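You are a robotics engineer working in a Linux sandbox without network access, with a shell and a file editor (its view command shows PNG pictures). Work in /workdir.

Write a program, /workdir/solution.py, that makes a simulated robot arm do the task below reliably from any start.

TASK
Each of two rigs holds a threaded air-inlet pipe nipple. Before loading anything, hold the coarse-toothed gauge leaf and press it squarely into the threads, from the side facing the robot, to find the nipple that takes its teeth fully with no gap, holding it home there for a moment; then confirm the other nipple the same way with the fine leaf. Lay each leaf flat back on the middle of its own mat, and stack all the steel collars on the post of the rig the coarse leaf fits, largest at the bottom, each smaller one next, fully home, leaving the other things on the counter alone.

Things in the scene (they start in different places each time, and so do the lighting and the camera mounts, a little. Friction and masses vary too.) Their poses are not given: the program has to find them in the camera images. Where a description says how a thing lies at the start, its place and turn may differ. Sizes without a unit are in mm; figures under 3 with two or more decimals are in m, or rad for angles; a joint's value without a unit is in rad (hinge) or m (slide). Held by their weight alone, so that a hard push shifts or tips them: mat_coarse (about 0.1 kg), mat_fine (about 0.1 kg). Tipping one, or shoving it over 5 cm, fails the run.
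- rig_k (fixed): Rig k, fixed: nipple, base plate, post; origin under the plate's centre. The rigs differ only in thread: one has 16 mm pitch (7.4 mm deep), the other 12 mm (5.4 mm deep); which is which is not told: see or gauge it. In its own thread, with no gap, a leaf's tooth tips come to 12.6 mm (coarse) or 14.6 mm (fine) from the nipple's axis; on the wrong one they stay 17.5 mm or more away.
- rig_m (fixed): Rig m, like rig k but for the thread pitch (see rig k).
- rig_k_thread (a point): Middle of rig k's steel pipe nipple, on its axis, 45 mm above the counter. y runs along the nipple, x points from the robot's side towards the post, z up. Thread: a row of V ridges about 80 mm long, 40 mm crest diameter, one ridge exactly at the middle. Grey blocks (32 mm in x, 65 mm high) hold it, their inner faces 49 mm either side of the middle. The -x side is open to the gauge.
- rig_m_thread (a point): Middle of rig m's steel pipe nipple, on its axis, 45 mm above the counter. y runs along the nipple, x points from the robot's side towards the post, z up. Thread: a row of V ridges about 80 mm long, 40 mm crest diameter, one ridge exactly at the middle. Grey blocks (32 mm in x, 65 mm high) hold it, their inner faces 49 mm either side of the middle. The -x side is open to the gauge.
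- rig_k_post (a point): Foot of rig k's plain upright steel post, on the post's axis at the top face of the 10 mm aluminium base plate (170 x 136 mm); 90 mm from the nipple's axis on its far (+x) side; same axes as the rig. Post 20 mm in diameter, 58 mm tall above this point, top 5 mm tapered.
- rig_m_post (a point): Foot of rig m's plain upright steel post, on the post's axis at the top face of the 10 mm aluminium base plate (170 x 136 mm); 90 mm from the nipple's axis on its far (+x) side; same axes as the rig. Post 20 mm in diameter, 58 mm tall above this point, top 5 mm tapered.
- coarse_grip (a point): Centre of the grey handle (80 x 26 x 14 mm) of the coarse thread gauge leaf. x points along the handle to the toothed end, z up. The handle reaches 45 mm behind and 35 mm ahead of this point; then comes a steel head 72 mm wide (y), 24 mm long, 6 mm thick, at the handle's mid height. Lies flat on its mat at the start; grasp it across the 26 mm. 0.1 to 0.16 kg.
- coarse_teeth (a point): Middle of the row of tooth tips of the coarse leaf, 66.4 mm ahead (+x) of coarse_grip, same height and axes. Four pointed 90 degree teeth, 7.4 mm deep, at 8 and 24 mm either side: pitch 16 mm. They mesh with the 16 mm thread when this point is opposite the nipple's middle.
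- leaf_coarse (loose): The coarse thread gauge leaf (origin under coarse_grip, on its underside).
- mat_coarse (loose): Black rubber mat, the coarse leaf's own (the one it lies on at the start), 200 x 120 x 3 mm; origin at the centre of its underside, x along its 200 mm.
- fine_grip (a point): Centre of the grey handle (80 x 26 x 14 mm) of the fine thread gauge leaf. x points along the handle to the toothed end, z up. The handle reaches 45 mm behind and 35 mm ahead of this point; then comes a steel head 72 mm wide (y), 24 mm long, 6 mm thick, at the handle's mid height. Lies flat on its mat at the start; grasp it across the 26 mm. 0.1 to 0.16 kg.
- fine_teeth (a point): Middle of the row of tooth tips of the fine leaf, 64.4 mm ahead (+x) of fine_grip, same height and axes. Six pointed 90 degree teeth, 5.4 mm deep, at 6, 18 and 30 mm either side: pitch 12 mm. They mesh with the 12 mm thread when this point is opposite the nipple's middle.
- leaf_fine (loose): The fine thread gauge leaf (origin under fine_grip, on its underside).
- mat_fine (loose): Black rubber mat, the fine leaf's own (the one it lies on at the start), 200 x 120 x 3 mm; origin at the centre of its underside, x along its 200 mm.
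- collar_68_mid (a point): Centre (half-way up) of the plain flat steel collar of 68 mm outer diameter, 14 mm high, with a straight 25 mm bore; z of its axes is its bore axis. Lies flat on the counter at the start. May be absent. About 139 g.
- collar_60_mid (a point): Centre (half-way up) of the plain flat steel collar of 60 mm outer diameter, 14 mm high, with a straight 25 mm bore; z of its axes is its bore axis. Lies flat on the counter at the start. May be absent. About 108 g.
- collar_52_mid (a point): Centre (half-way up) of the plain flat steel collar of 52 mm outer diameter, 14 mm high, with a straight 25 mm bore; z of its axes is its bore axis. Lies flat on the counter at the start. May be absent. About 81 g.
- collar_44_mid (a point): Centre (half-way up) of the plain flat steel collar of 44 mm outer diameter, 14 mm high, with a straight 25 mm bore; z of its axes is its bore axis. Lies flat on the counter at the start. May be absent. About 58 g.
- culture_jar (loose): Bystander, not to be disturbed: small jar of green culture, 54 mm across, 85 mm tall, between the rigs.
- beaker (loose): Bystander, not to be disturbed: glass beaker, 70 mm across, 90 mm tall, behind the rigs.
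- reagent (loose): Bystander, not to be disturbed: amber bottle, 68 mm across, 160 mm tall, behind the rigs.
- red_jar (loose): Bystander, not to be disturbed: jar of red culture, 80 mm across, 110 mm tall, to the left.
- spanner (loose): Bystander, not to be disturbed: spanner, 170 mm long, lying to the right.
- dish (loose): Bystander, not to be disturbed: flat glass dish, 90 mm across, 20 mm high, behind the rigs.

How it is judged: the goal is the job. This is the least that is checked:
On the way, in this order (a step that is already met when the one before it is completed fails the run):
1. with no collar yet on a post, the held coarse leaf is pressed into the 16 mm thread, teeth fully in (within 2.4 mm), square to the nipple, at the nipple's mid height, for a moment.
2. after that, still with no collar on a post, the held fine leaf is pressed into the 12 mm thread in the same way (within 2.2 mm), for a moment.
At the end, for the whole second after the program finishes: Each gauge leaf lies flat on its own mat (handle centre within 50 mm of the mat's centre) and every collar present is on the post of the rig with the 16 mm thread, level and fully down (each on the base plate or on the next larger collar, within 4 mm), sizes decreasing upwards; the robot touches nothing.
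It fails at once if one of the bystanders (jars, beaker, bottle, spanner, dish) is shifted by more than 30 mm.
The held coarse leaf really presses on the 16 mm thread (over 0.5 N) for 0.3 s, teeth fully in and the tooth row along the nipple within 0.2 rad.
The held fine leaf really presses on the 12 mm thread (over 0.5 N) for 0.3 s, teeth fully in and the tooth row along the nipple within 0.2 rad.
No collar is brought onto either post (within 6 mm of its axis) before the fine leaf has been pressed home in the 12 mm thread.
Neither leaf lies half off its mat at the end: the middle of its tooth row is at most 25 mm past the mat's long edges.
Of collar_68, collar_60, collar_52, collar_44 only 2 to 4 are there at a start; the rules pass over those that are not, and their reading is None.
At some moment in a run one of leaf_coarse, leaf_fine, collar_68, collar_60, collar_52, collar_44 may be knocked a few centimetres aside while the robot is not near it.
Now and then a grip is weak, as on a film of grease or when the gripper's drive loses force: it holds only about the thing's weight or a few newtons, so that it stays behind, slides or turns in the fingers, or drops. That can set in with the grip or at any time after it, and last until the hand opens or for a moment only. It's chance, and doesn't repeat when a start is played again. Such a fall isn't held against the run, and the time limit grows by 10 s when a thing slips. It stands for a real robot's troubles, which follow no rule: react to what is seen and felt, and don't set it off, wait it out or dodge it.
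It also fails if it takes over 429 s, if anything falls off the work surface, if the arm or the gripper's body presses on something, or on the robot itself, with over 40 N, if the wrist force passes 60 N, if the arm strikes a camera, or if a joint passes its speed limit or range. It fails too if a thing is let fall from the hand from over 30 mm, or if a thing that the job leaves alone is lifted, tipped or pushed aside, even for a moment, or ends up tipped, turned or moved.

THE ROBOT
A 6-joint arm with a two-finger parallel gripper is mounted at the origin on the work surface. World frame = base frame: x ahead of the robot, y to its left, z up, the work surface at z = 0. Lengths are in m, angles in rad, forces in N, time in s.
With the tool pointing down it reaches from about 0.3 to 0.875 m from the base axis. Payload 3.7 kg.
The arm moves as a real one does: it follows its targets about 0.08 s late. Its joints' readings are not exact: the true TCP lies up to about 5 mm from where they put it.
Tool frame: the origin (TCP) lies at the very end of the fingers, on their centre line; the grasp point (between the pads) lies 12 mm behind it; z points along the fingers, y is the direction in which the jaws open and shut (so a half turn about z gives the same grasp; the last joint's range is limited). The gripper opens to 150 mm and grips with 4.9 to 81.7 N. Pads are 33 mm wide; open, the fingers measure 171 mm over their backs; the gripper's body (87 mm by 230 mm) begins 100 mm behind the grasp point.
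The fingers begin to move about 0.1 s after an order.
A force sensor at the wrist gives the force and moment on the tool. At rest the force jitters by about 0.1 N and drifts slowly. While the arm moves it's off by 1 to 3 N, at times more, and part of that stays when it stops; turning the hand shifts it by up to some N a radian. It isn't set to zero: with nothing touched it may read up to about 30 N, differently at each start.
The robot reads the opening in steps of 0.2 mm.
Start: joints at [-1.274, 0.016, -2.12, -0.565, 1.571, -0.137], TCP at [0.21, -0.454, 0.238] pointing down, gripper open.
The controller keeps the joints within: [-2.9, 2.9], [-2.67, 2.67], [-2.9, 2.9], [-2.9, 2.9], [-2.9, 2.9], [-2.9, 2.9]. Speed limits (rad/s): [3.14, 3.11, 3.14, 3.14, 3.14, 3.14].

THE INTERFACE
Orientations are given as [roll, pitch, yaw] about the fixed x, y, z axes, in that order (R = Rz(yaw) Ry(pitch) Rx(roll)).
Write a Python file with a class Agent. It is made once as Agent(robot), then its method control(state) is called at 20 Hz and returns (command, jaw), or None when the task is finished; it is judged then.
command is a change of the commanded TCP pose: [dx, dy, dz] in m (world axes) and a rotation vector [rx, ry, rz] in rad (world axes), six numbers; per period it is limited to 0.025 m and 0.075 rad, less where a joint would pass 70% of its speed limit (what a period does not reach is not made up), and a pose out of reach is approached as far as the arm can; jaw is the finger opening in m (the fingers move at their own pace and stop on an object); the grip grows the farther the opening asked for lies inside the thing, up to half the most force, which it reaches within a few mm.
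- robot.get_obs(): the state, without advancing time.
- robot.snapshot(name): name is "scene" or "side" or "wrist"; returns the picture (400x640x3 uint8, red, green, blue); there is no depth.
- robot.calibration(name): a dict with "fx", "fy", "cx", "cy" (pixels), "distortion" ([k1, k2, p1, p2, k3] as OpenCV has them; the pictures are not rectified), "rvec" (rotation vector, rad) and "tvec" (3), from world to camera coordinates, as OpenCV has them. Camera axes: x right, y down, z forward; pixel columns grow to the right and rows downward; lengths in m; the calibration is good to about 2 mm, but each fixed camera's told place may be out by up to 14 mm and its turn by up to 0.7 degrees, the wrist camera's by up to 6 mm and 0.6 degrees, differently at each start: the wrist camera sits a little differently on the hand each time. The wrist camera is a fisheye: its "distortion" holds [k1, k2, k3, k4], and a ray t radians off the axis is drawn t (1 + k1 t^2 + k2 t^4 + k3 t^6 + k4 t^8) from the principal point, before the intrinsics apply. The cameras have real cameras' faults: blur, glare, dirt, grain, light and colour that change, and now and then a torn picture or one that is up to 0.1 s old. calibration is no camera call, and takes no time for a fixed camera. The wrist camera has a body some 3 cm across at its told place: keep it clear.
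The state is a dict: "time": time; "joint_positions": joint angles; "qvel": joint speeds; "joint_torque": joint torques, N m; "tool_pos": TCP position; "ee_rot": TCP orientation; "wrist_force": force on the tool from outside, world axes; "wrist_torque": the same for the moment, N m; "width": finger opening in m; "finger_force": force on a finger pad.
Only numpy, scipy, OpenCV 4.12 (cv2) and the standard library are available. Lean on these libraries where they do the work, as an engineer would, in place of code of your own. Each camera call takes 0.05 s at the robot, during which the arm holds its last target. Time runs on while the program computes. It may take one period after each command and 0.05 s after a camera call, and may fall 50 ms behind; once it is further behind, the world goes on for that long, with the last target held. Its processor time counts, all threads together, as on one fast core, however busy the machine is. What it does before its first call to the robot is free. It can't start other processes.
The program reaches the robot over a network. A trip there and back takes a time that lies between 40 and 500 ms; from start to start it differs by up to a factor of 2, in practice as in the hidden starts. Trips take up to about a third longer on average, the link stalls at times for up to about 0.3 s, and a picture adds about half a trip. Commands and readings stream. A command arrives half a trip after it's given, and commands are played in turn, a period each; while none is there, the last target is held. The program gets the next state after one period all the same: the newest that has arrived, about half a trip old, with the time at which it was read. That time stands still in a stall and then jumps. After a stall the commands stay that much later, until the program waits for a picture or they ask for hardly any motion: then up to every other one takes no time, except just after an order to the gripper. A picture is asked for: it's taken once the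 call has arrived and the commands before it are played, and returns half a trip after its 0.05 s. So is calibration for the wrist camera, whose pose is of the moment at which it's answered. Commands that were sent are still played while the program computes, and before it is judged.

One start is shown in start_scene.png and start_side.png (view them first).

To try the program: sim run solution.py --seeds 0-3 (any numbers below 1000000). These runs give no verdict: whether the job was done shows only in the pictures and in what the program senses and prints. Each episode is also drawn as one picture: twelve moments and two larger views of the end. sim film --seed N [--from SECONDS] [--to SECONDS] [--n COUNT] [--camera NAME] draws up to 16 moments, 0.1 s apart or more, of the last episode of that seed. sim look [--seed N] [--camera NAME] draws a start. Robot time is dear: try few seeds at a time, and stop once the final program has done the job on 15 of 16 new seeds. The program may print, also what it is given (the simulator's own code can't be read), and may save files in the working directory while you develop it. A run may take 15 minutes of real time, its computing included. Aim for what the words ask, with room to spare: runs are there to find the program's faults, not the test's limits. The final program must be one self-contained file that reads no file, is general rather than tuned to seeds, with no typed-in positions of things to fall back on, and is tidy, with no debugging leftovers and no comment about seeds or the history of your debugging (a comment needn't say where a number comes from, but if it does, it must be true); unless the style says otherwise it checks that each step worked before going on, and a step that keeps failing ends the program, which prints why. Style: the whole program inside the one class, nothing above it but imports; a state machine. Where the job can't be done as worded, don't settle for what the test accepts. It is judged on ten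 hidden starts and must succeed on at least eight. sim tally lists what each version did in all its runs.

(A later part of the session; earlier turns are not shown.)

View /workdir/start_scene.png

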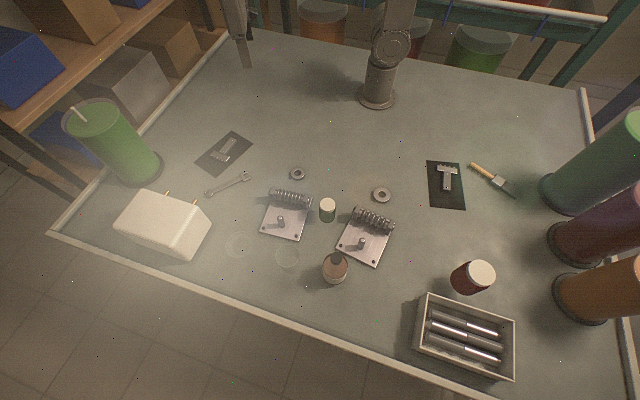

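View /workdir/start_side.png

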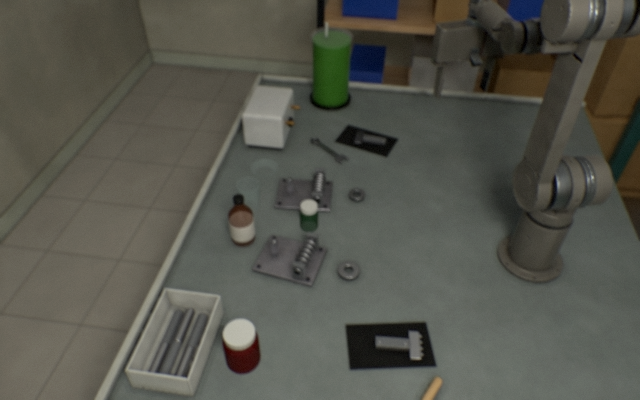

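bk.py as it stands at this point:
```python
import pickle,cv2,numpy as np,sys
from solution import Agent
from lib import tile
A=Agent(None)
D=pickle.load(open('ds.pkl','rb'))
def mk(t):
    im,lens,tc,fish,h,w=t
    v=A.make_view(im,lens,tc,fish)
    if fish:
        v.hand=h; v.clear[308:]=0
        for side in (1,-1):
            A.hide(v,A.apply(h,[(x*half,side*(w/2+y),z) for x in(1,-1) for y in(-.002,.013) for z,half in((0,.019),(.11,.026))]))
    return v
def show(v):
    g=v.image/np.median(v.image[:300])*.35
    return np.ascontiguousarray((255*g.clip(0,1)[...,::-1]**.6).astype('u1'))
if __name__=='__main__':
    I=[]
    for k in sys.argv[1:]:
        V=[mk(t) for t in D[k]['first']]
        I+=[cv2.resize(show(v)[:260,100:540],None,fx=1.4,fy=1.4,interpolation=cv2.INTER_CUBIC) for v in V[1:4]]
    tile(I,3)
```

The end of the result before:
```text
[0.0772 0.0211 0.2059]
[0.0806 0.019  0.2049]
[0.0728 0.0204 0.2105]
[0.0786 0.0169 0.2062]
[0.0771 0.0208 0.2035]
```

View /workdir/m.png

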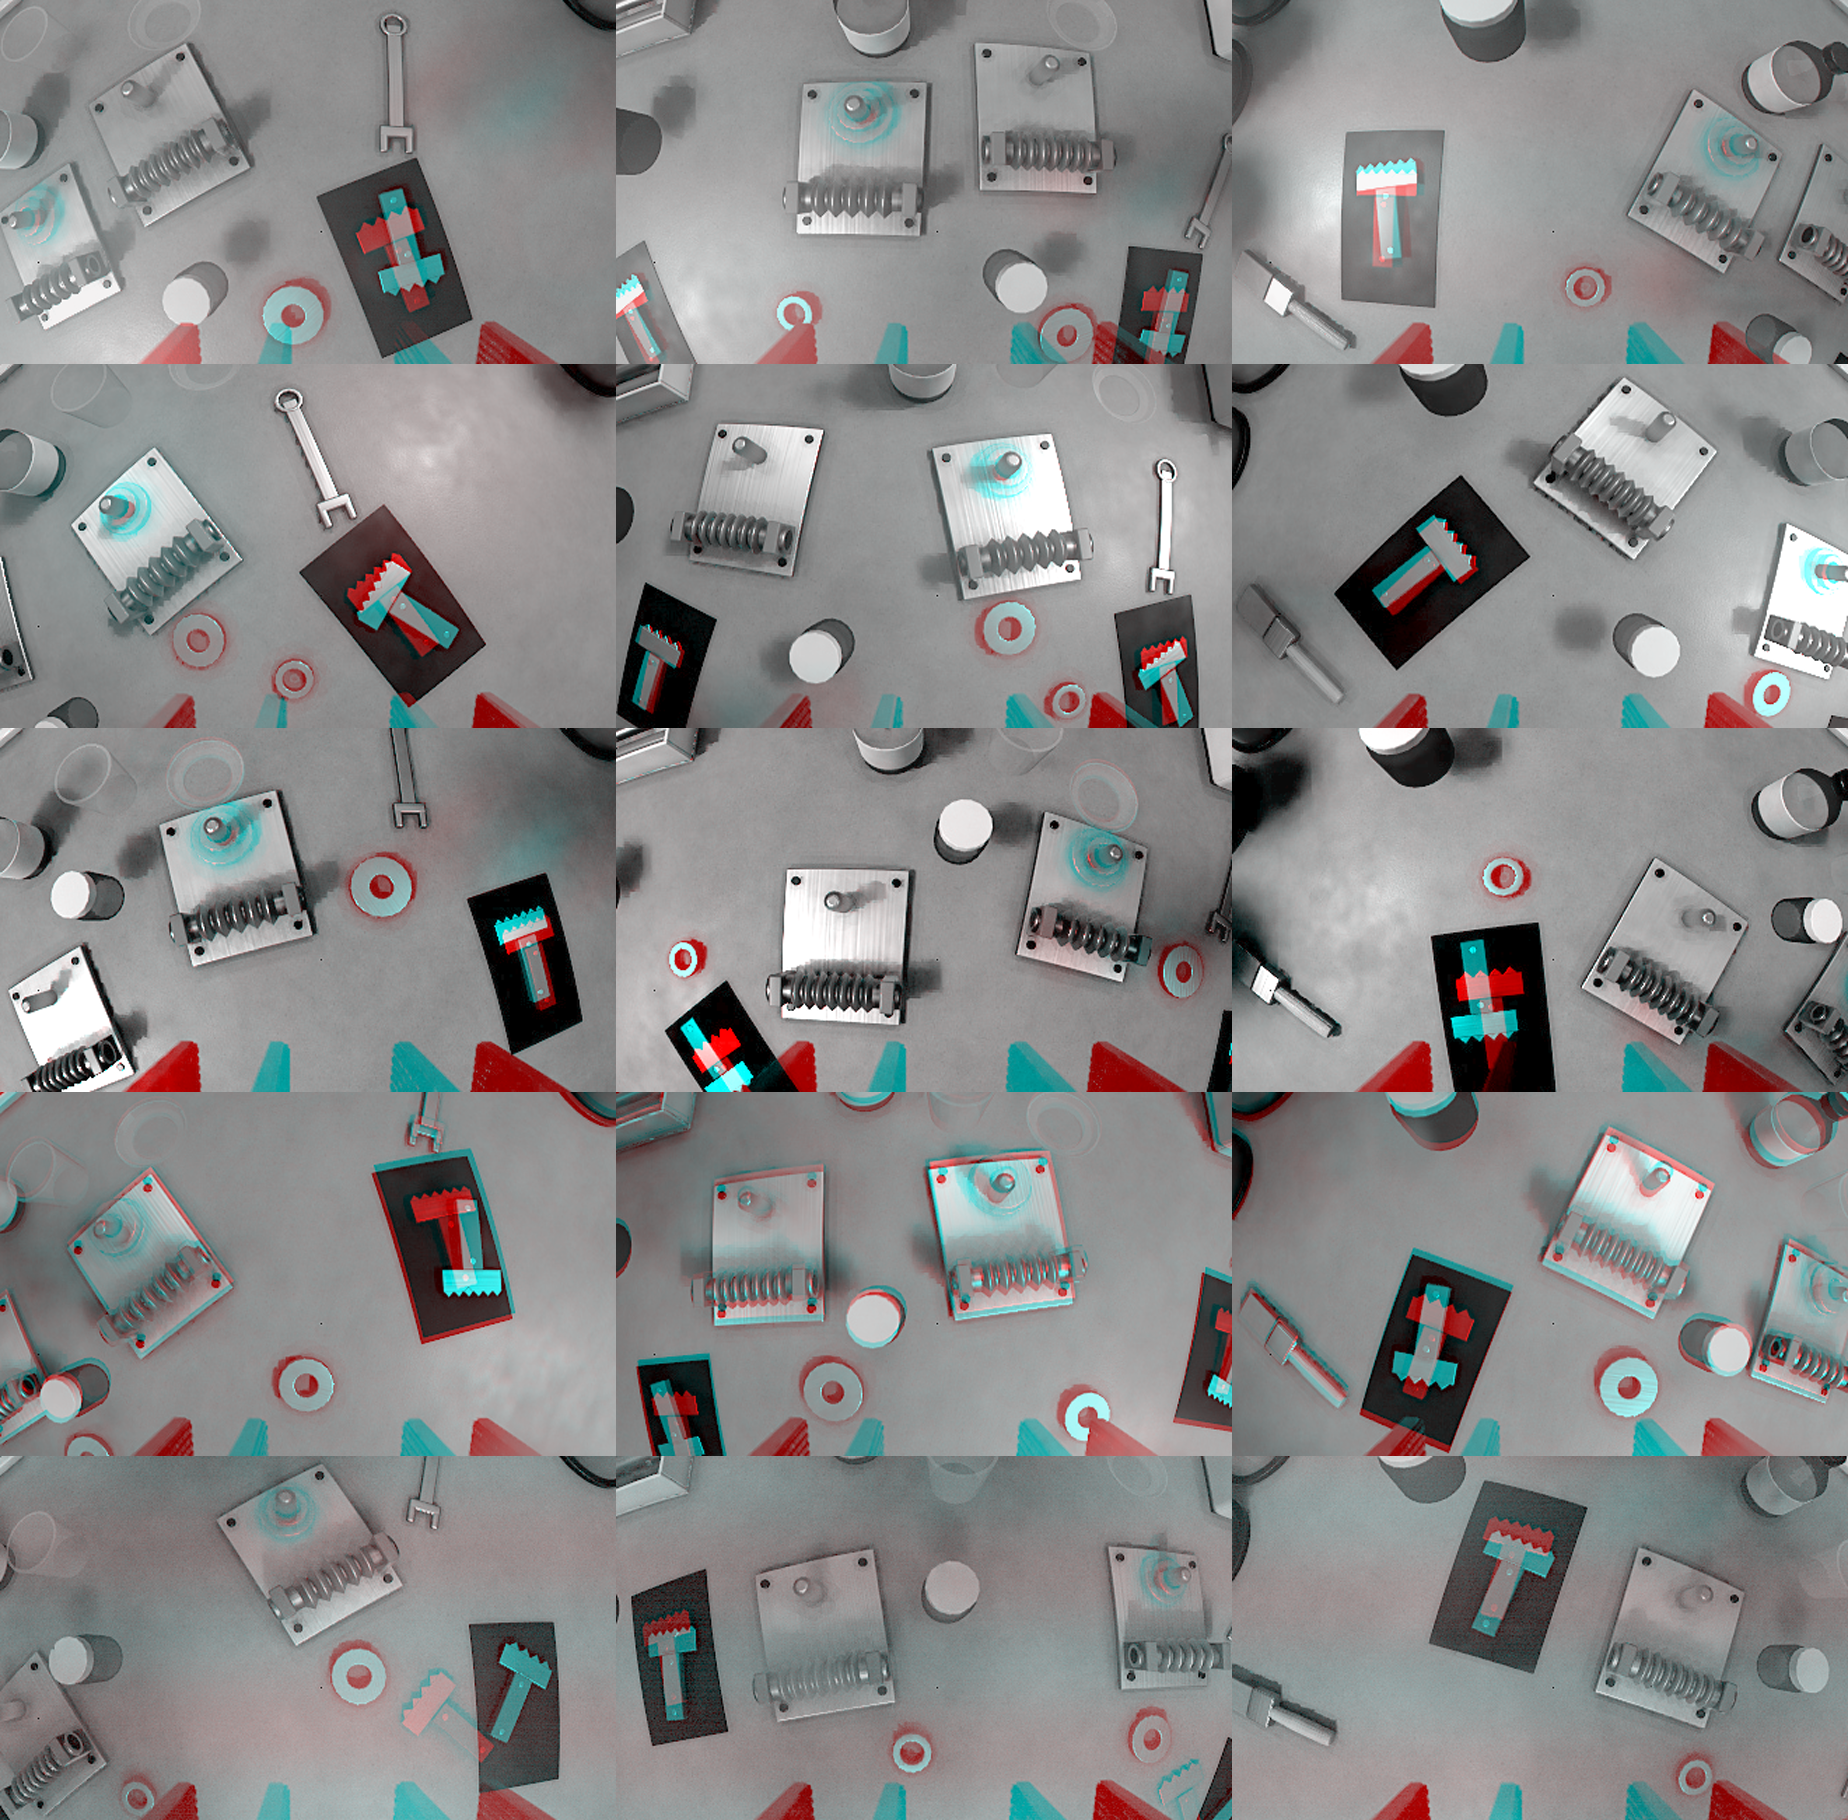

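```bash
cd /workdir && cat > gl.py <<'E'
from bk import *
from scipy import signal
import time
BOX=(0.40,0.98,-0.50,0.40)
def ridge(v):
    s=cv2.GaussianBlur(v.grey,(0,0),.8)
    r=s-cv2.medianBlur(s,5)
    r=cv2.morphologyEx(s,cv2.MORPH_TOPHAT,np.ones((5,5),np.uint8))
    return r
def plan(views,z,mode):
    g=A.grid(BOX,A.CELL,z); num=0; den=0.3
    for v in views:
        px=A.project(v,g); f=cv2.GaussianBlur(A.sample(v.grey,px),(0,0),.9)
        xx=cv2.Sobel(f,-1,0,2); yy=cv2.Sobel(f,-1,2,0); xy=cv2.Sobel(f,-1,1,1)
        h=(yy-xx)-2j*xy   # bright ridge with normal angle a -> +exp(2ia)
        w=cv2.erode(A.sample(v.clear,px),np.ones((7,7),np.uint8))
        eye=np.linalg.inv(v.to_camera)[:3,3]
        sl=np.hypot(g[...,0]-eye[0],g[...,1]-eye[1])/(eye[2]-z)
        w=w*np.exp(-(sl/1.0)**2)
        n=np.median(np.abs(h[w>.1]))*mode if (w>.1).any() else 1
        num=num+w*h/(np.abs(h)+n); den=den+w
    from types import SimpleNamespace as S
    return S(unsigned=(num/den).astype('c8'),signed=None,corner=g[0,0,:2])
if __name__=='__main__':
  keys='2493997 2543634 2553807 2656735 2797523 2799585 2803335 2803929 2876085 2877478 3306428 3306994 3328860'.split()
  I=[]
  for k in keys:
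    V=[mk(t) for t in D[k]['first']]
    row=[]
    for name,z,rs in (('beaker',.09,(.032,.033,.034,.035)),('dish',.02,(.042,.043,.044,.045))):
        p=plan(V,z,3)
        sc=[A.score_map(p,A.circle(0,0,0,r,0,80)) for r in rs]
        pk=A.peaks(p,sc,.03,3)
        print(k,name,[(round(float(s),2),x.round(3).tolist(),int(i)) for s,x,i in pk])
        im=cv2.cvtColor((np.abs(p.unsigned)*255).clip(0,255).astype('u1'),cv2.COLOR_GRAY2BGR)
        c=((pk[0][1]-p.corner)/A.CELL).round().astype(int); cv2.circle(im,(int(c[1]),int(c[0])),28,(0,0,255),1)
        I.append(im[::-1,::-1])
  tile(I,4)
E
python3 gl.py
```

View /workdir/m.png

```text
2493997 beaker [(0.35, [0.744, -0.076], 0), (0.26, [0.458, 0.004], 0), (0.2, [0.784, 0.02], 0)]
2493997 dish [(0.24, [0.434, 0.004], 3), (0.23, [0.496, -0.3], 1), (0.23, [0.476, -0.36], 2)]
2543634 beaker [(0.21, [0.644, -0.134], 1), (0.2, [0.624, 0.364], 1), (0.19, [0.68, 0.39], 0)]
2543634 dish [(0.21, [0.5, 0.198], 3), (0.2, [0.446, -0.362], 0), (0.2, [0.746, 0.386], 0)]
2553807 beaker [(0.21, [0.724, 0.064], 0), (0.2, [0.436, -0.108], 3), (0.17, [0.578, 0.222], 1)]
2553807 dish [(0.21, [0.41, -0.134], 3), (0.18, [0.482, -0.152], 1), (0.18, [0.516, 0.106], 0)]
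2656735 beaker [(0.24, [0.81, 0.028], 0), (0.24, [0.432, -0.166], 1), (0.21, [0.784, -0.092], 0)]
2656735 dish [(0.22, [0.482, -0.312], 0), (0.2, [0.446, -0.362], 0), (0.18, [0.418, -0.142], 0)]
2797523 beaker [(0.24, [0.766, -0.068], 0), (0.24, [0.766, 0.058], 0), (0.23, [0.514, -0.17], 1)]
2797523 dish [(0.23, [0.452, 0.042], 1), (0.22, [0.458, -0.336], 0), (0.2, [0.562, 0.152], 2)]
2799585 beaker [(0.23, [0.674, 0.37], 3), (0.2, [0.662, -0.084], 0), (0.18, [0.668, 0.112], 1)]
2799585 dish [(0.2, [0.74, 0.358], 0), (0.19, [0.506, 0.11], 0), (0.18, [0.65, 0.374], 3)]
2803335 beaker [(0.24, [0.77, -0.088], 0), (0.2, [0.458, 0.362], 3), (0.19, [0.546, -0.328], 1)]
2803335 dish [(0.22, [0.622, -0.322], 1), (0.19, [0.478, 0.328], 0), (0.19, [0.748, -0.242], 1)]
2803929 beaker [(0.33, [0.462, -0.01], 0), (0.33, [0.638, -0.032], 1), (0.21, [0.438, -0.206], 1)]
2803929 dish [(0.26, [0.452, -0.016], 1), (0.18, [0.562, -0.178], 0), (0.18, [0.54, 0.146], 0)]
2876085 beaker [(0.29, [0.432, -0.184], 1), (0.27, [0.458, 0.142], 1), (0.26, [0.788, 0.086], 0)]
2876085 dish [(0.32, [0.446, 0.112], 0), (0.22, [0.566, 0.226], 3), (0.22, [0.568, 0.178], 3)]
2877478 beaker [(0.25, [0.752, -0.02], 0), (0.18, [0.56, -0.276], 2), (0.15, [0.8, 0.076], 0)]
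2877478 dish [(0.19, [0.53, 0.342], 1), (0.19, [0.532, 0.28], 0), (0.19, [0.462, -0.254], 2)]
3306428 beaker [(0.21, [0.736, 0.072], 0), (0.2, [0.668, 0.376], 2), (0.2, [0.554, 0.1], 1)]
3306428 dish [(0.26, [0.442, -0.264], 0), (0.19, [0.606, -0.096], 0), (0.19, [0.458, -0.072], 1)]
3306994 beaker [(0.19, [0.566, -0.072], 0), (0.19, [0.79, -0.096], 0), (0.18, [0.578, 0.184], 2)]
3306994 dish [(0.2, [0.458, 0.114], 0), (0.2, [0.488, -0.084], 2), (0.18, [0.608, 0.252], 1)]
3328860 beaker [(0.32, [0.756, -0.082], 0), (0.24, [0.75, 0.058], 0), (0.21, [0.536, -0.18], 0)]
3328860 dish [(0.22, [0.51, -0.308], 0), (0.21, [0.71, -0.19], 1), (0.2, [0.482, 0.132], 1)]
```

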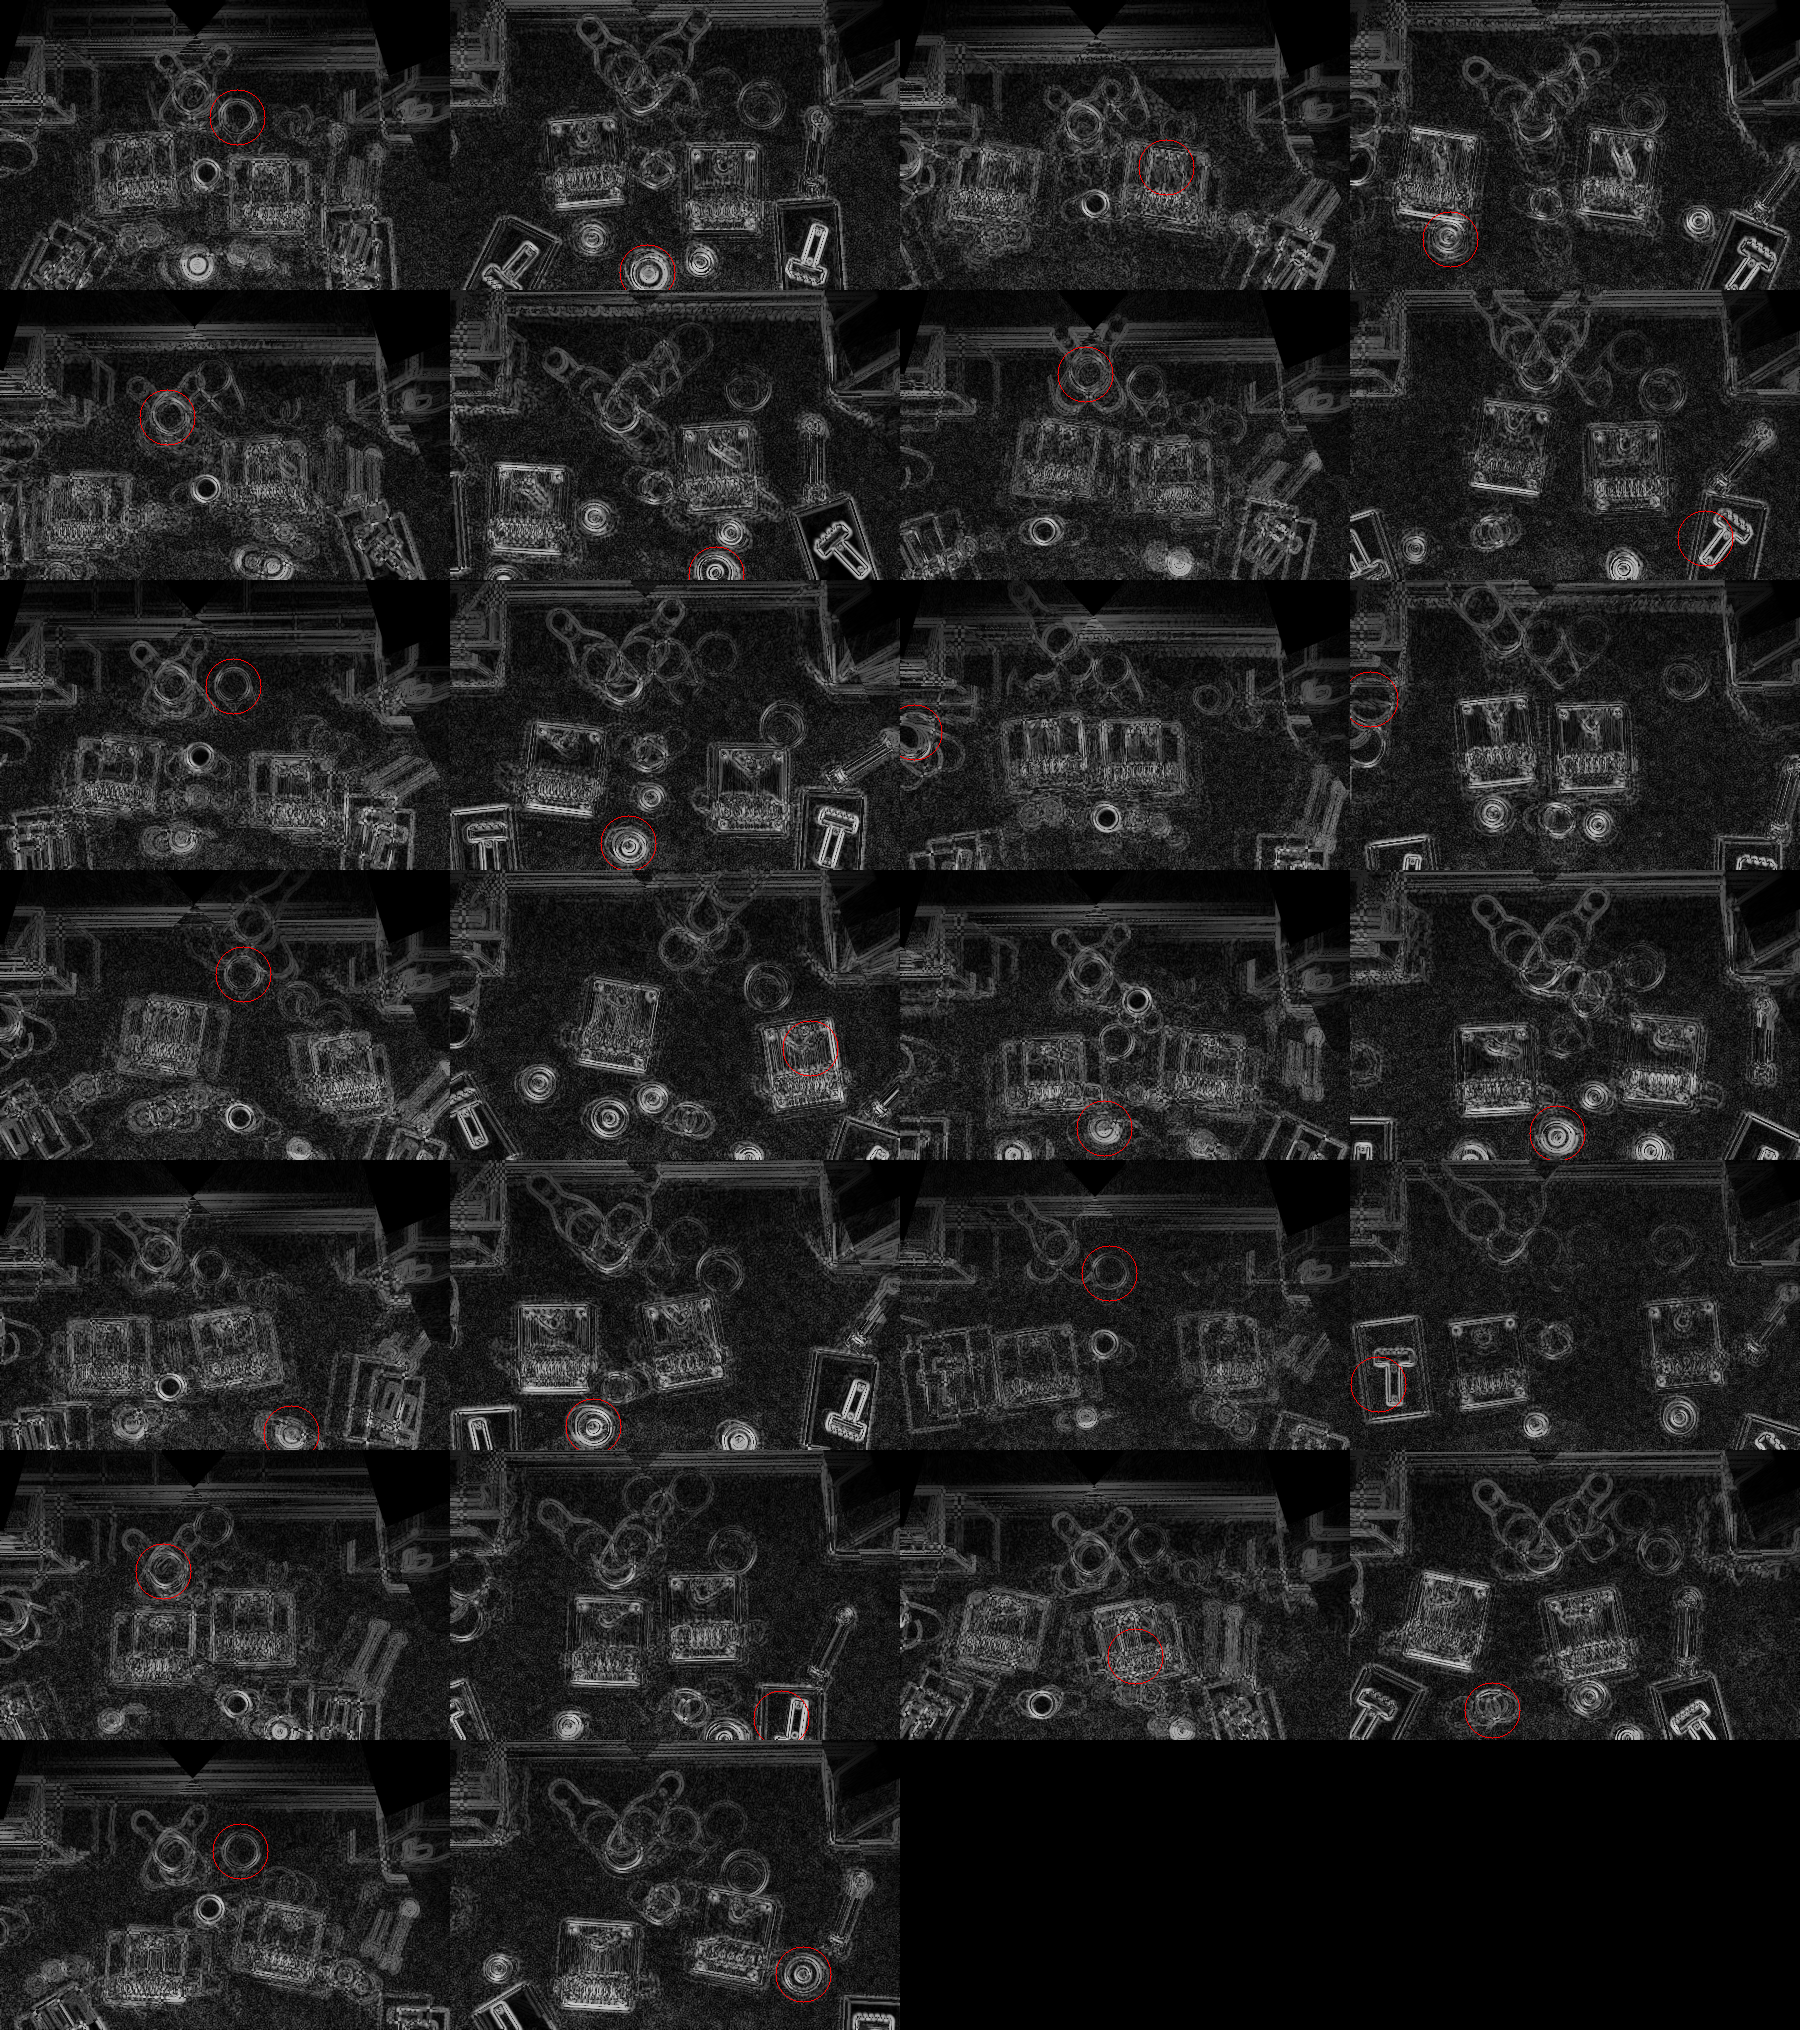

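```bash
cd /workdir && cat > z.py <<'E'
from bk import *
I=[]
for k in '3328860 2803929 2797523 2877478'.split():
    for t in D[k]['close']:
        v=mk(t); g=v.grey; g=(128+700*(g-cv2.GaussianBlur(g,(0,0),8))).clip(0,255).astype('u1')
        I.append(cv2.cvtColor(cv2.resize(g[:220,120:520],None,fx=2.2,fy=2.2,interpolation=cv2.INTER_CUBIC),cv2.COLOR_GRAY2BGR))
tile(I,2)
for k in ('3328860','2660433','2876085','2877478','2860654','2803929'):
    d=pickle.load(open('r/%s.pkl'%k,'rb'))
    rig=[r for r in d['rigs'] if r.pitch==.016][0]; print(k,rig.pose.round(3),[b[0][:2].round(3) for b in d['by']])
    L=d['log']
    for i in range(1,len(L)):
        if L[i-1]['name']=='stack' and L[i-1]['held'] and not L[i]['held']: print('  ',round(L[i]['time']),L[i]['at'].round(3))
E
python3 z.py
```

View /workdir/m.png

```text
3328860 [ 0.589 -0.169  0.003 -0.003  0.003 -0.195] [array([ 0.643, -0.021]), array([0.76, 0.06]), array([0.625, 0.48 ])]
   269 [ 0.633 -0.178  0.016 -0.194]
   302 [ 0.633 -0.178  0.029 -0.194]
2660433 [ 0.589 -0.169  0.003 -0.006 -0.01  -0.192] [array([ 0.643, -0.02 ]), array([0.76, 0.06]), array([0.625, 0.48 ])]
   180 [ 0.633 -0.177  0.016 -0.195]
   214 [ 0.634 -0.177  0.03  -0.195]
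2876085 [ 0.616 -0.072  0.002  0.004  0.007  0.179] [array([0.525, 0.06 ]), array([0.8 , 0.06]), array([0.66, 0.41])]
   262 [ 0.639 -0.061  0.09   0.278]
   293 [ 0.661 -0.063  0.015  0.31 ]
   310 [ 0.661 -0.064  0.087  0.31 ]
   344 [ 0.662 -0.063  0.033  0.31 ]
2877478 [ 0.611 -0.272  0.001 -0.01   0.006  0.099] [array([ 0.612, -0.009]), array([0.82, 0.09]), array([0.65, 0.48])]
   214 [ 0.645 -0.234  0.09   0.084]
   245 [ 0.657 -0.267  0.015  0.098]
   262 [ 0.656 -0.267  0.086  0.098]
   295 [ 0.657 -0.268  0.029  0.098]
2860654 [ 0.597  0.085  0.002 -0.008  0.002 -0.042] [array([ 0.47 , -0.076]), array([0.74, 0.09]), array([0.63, 0.43])]
2803929 [ 0.581  0.106  0.001 -0.003 -0.003  0.051] [array([ 0.719, -0.076]), array([0.775, 0.025]), array([0.62 , 0.465])]
   158 [0.627 0.108 0.015 0.182]
   187 [0.626 0.108 0.029 0.182]
   217 [0.627 0.108 0.043 0.182]
   243 [0.627 0.108 0.057 0.182]
```

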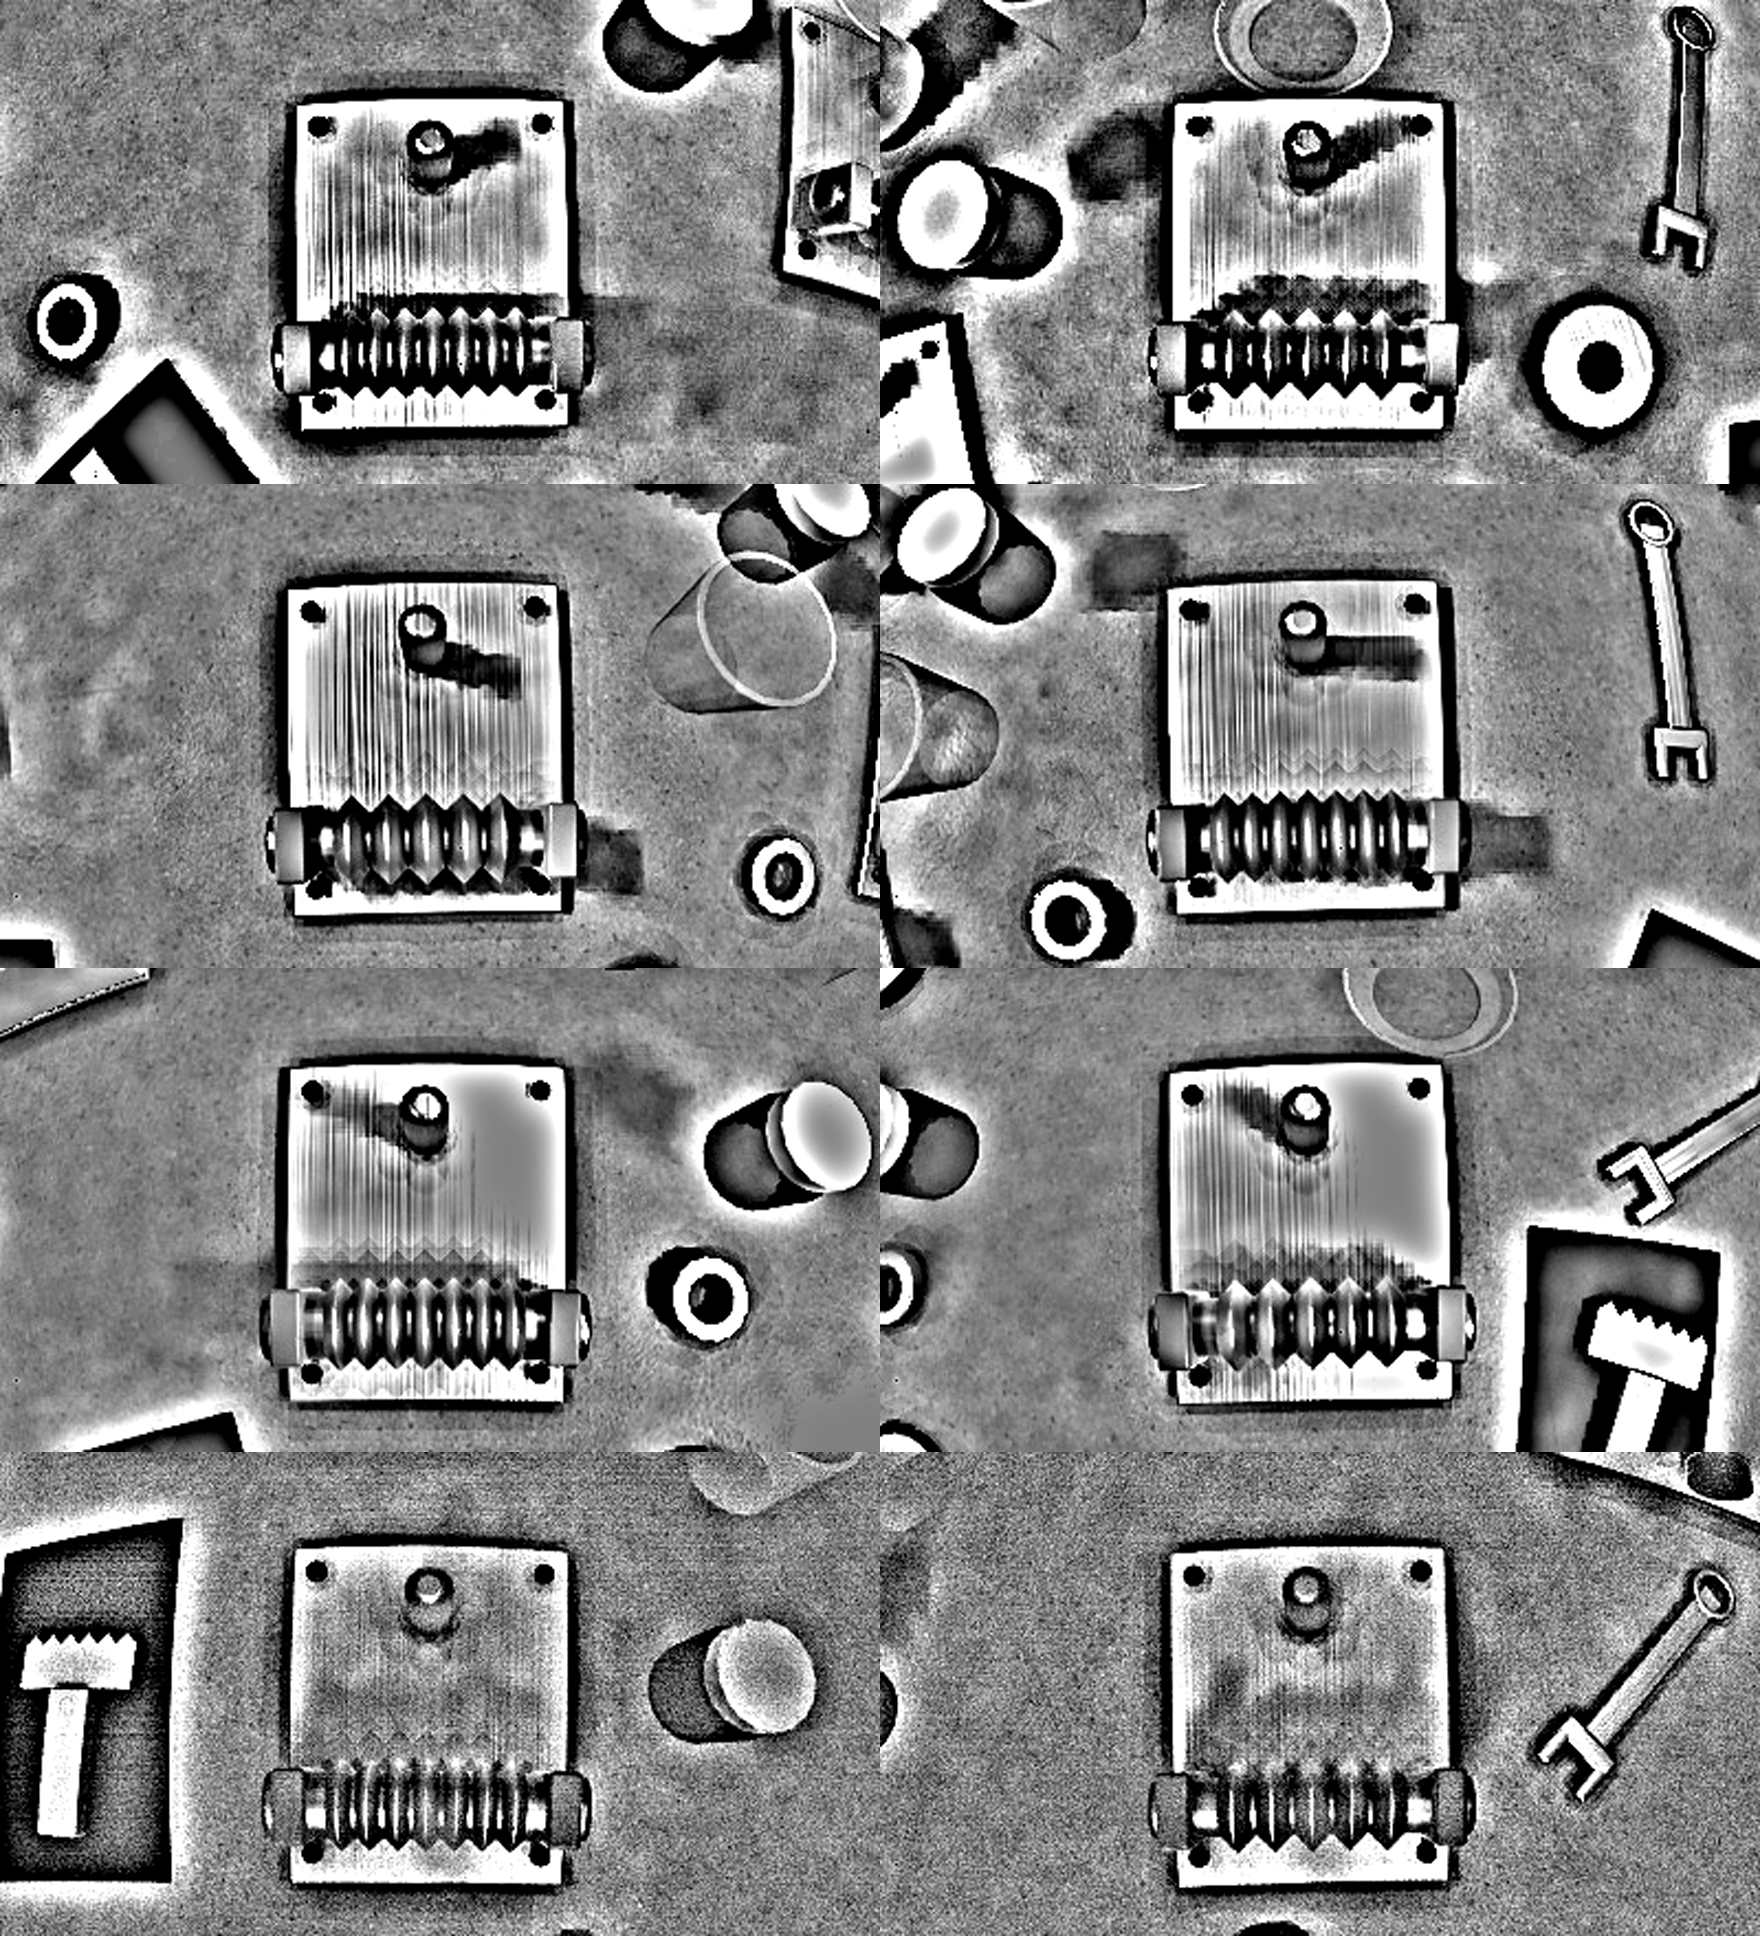

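```bash
cd /workdir && cat > gl2.py <<'E'
from bk import *
import time
keys='2493997 2543634 2553807 2656735 2797523 2799585 2803335 2803929 2876085 2877478 3306428 3306994 3328860 2727502 2727252'.split()
BOX=(0.48,0.92,-0.3,0.3)
for ri,ro in ((.030,.035),(.0305,.0345),(.029,.0345)):
  print(ri,ro)
  for k in keys:
    V=[mk(t) for t in D[k]['first']+D[k]['close']]
    t=time.time()
    p=A.plan_view(V,.09,BOX)
    a,b=[A.score_map(p,A.circle(0,0,0,r,s,80)).clip(0) for r,s in((ri,-1),(ro,1))]
    pk=A.peaks(p,[np.sqrt(a*b)],.03,3)
    print(k,[(round(float(s),2),x.round(3).tolist()) for s,x,i in pk],round(time.time()-t,2), D[k]['by'][1][0][:2].round(2))
v=mk(D['3328860']['close'][1]); V=[mk(t) for t in D['3328860']['first']]
rig=[r for r in D['3328860']['rigs'] if r.pitch==.016][0]; post=A.on(rig.pose,A.POST_FOOT)
for name in('first','last'):
  V=[mk(t) for t in D['3328860'][name]][1:4]
  for r in (.043,.044,.045,.046):
    p,q=A.fit(V,A.circle(0,0,.02,r,1,60),[.71,-.19,.003,0,0,0],(.01,.01,.0002,.001,.001,.001)); print(name,r,p[:2].round(4),round(q,2),A.apart(p,post))
E
python3 gl2.py
```

```text
0.03 0.035
2493997 [(0.44, [0.744, -0.076]), (0.23, [0.784, 0.02]), (0.11, [0.73, -0.014])] 0.13 [0.79 0.02]
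2543634 [(0.12, [0.642, 0.238]), (0.11, [0.594, -0.128]), (0.1, [0.646, -0.134])] 0.12 [0.74 0.04]
2553807 [(0.17, [0.806, -0.026]), (0.17, [0.564, 0.256]), (0.16, [0.644, -0.128])] 0.12 [0.74 0.06]
2656735 [(0.32, [0.786, -0.092]), (0.2, [0.804, 0.012]), (0.1, [0.7, 0.054])] 0.12 [0.83 0.02]
2797523 [(0.4, [0.768, -0.068]), (0.19, [0.582, -0.188]), (0.19, [0.766, 0.058])] 0.12 [0.79 0.03]
2799585 [(0.15, [0.802, -0.024]), (0.12, [0.75, -0.23]), (0.12, [0.678, 0.116])] 0.12 [0.88 0.11]
2803335 [(0.42, [0.772, -0.088]), (0.15, [0.706, -0.23]), (0.13, [0.696, 0.064])] 0.11 [ 0.89 -0.1 ]
2803929 [(0.38, [0.638, -0.032]), (0.2, [0.77, 0.026]), (0.11, [0.602, -0.24])] 0.12 [0.78 0.03]
2876085 [(0.32, [0.762, -0.02]), (0.22, [0.788, 0.084]), (0.1, [0.66, -0.078])] 0.12 [0.8  0.06]
2877478 [(0.34, [0.754, -0.02]), (0.17, [0.804, 0.094]), (0.09, [0.558, -0.274])] 0.12 [0.82 0.09]
3306428 [(0.32, [0.824, -0.026]), (0.17, [0.734, 0.064]), (0.12, [0.616, 0.052])] 0.12 [0.74 0.09]
3306994 [(0.31, [0.792, -0.096]), (0.15, [0.758, 0.006]), (0.12, [0.65, 0.216])] 0.12 [ 0.78 -0.  ]
3328860 [(0.57, [0.756, -0.082]), (0.2, [0.75, 0.06]), (0.16, [0.61, -0.164])] 0.12 [0.76 0.06]
2727502 [(0.34, [0.81, -0.064]), (0.2, [0.806, 0.092]), (0.13, [0.544, 0.164])] 0.13 [0.82 0.11]
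2727252 [(0.33, [0.762, -0.02]), (0.23, [0.788, 0.084]), (0.1, [0.66, -0.078])] 0.12 [0.8  0.06]
0.0305 0.0345
2493997 [(0.39, [0.744, -0.076]), (0.19, [0.784, 0.02]), (0.1, [0.732, -0.016])] 0.12 [0.79 0.02]
2543634 [(0.1, [0.652, 0.214]), (0.1, [0.806, -0.04]), (0.1, [0.642, -0.152])] 0.12 [0.74 0.04]
2553807 [(0.19, [0.806, -0.026]), (0.14, [0.644, -0.128]), (0.14, [0.564, 0.256])] 0.12 [0.74 0.06]
2656735 [(0.32, [0.786, -0.092]), (0.18, [0.804, 0.012]), (0.09, [0.492, 0.126])] 0.13 [0.83 0.02]
2797523 [(0.37, [0.768, -0.068]), (0.17, [0.582, -0.188]), (0.15, [0.766, 0.058])] 0.11 [0.79 0.03]
2799585 [(0.14, [0.804, -0.024]), (0.12, [0.75, -0.232]), (0.1, [0.678, 0.116])] 0.11 [0.88 0.11]
2803335 [(0.36, [0.77, -0.088]), (0.13, [0.706, -0.23]), (0.1, [0.61, -0.296])] 0.11 [ 0.89 -0.1 ]
2803929 [(0.37, [0.638, -0.032]), (0.21, [0.77, 0.026]), (0.1, [0.588, 0.1])] 0.12 [0.78 0.03]
2876085 [(0.31, [0.762, -0.02]), (0.19, [0.788, 0.084]), (0.09, [0.602, -0.088])] 0.12 [0.8  0.06]
2877478 [(0.33, [0.754, -0.02]), (0.17, [0.804, 0.094]), (0.08, [0.558, -0.274])] 0.12 [0.82 0.09]
3306428 [(0.32, [0.824, -0.026]), (0.16, [0.734, 0.064]), (0.1, [0.618, 0.052])] 0.11 [0.74 0.09]
3306994 [(0.3, [0.792, -0.096]), (0.13, [0.758, 0.006]), (0.11, [0.628, -0.064])] 0.12 [ 0.78 -0.  ]
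3328860 [(0.54, [0.756, -0.082]), (0.17, [0.75, 0.06]), (0.13, [0.61, -0.164])] 0.12 [0.76 0.06]
2727502 [(0.33, [0.812, -0.064]), (0.19, [0.806, 0.092]), (0.12, [0.544, 0.164])] 0.12 [0.82 0.11]
2727252 [(0.31, [0.762, -0.02]), (0.19, [0.788, 0.084]), (0.09, [0.602, -0.088])] 0.12 [0.8  0.06]
0.029 0.0345
2493997 [(0.42, [0.744, -0.076]), (0.23, [0.784, 0.02]), (0.12, [0.684, 0.12])] 0.12 [0.79 0.02]
2543634 [(0.13, [0.652, 0.214]), (0.12, [0.65, 0.178]), (0.12, [0.63, -0.17])] 0.11 [0.74 0.04]
2553807 [(0.18, [0.646, -0.128]), (0.16, [0.566, 0.254]), (0.14, [0.724, 0.066])] 0.12 [0.74 0.06]
2656735 [(0.29, [0.784, -0.09]), (0.21, [0.804, 0.012]), (0.12, [0.498, 0.098])] 0.12 [0.83 0.02]
2797523 [(0.37, [0.768, -0.068]), (0.2, [0.584, -0.188]), (0.18, [0.764, 0.058])] 0.11 [0.79 0.03]
2799585 [(0.15, [0.664, -0.084]), (0.13, [0.75, -0.232]), (0.12, [0.804, -0.024])] 0.12 [0.88 0.11]
2803335 [(0.46, [0.772, -0.088]), (0.17, [0.696, 0.064]), (0.13, [0.61, -0.292])] 0.12 [ 0.89 -0.1 ]
2803929 [(0.27, [0.638, -0.032]), (0.2, [0.77, 0.026]), (0.13, [0.604, 0.114])] 0.13 [0.78 0.03]
2876085 [(0.32, [0.762, -0.02]), (0.26, [0.788, 0.084]), (0.11, [0.602, -0.088])] 0.12 [0.8  0.06]
2877478 [(0.29, [0.752, -0.02]), (0.18, [0.802, 0.094]), (0.11, [0.556, -0.274])] 0.12 [0.82 0.09]
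3306428 [(0.25, [0.824, -0.026]), (0.18, [0.734, 0.064]), (0.12, [0.666, -0.126])] 0.12 [0.74 0.09]
3306994 [(0.25, [0.79, -0.096]), (0.18, [0.758, 0.006]), (0.14, [0.63, -0.064])] 0.12 [ 0.78 -0.  ]
3328860 [(0.51, [0.756, -0.082]), (0.21, [0.748, 0.06]), (0.17, [0.552, 0.11])] 0.12 [0.76 0.06]
2727502 [(0.3, [0.81, -0.064]), (0.2, [0.806, 0.092]), (0.14, [0.724, -0.192])] 0.11 [0.82 0.11]
2727252 [(0.33, [0.762, -0.02]), (0.26, [0.788, 0.084]), (0.11, [0.602, -0.088])] 0.11 [0.8  0.06]
first 0.043 [ 0.7115 -0.1913] 0.46 0.07995292825080091
first 0.044 [ 0.7114 -0.1902] 0.54 0.07964028844746475
first 0.045 [ 0.7113 -0.1898] 0.54 0.07953262424164416
first 0.046 [ 0.7125 -0.1894] 0.42 0.08061855516289516
last 0.043 [ 0.7156 -0.1919] 0.43 0.08415012345615351
last 0.044 [ 0.7158 -0.1908] 0.56 0.08410423780496518
last 0.045 [ 0.7163 -0.1905] 0.6 0.08459555462228663
last 0.046 [ 0.7165 -0.1896] 0.5 0.08467482970025575
```

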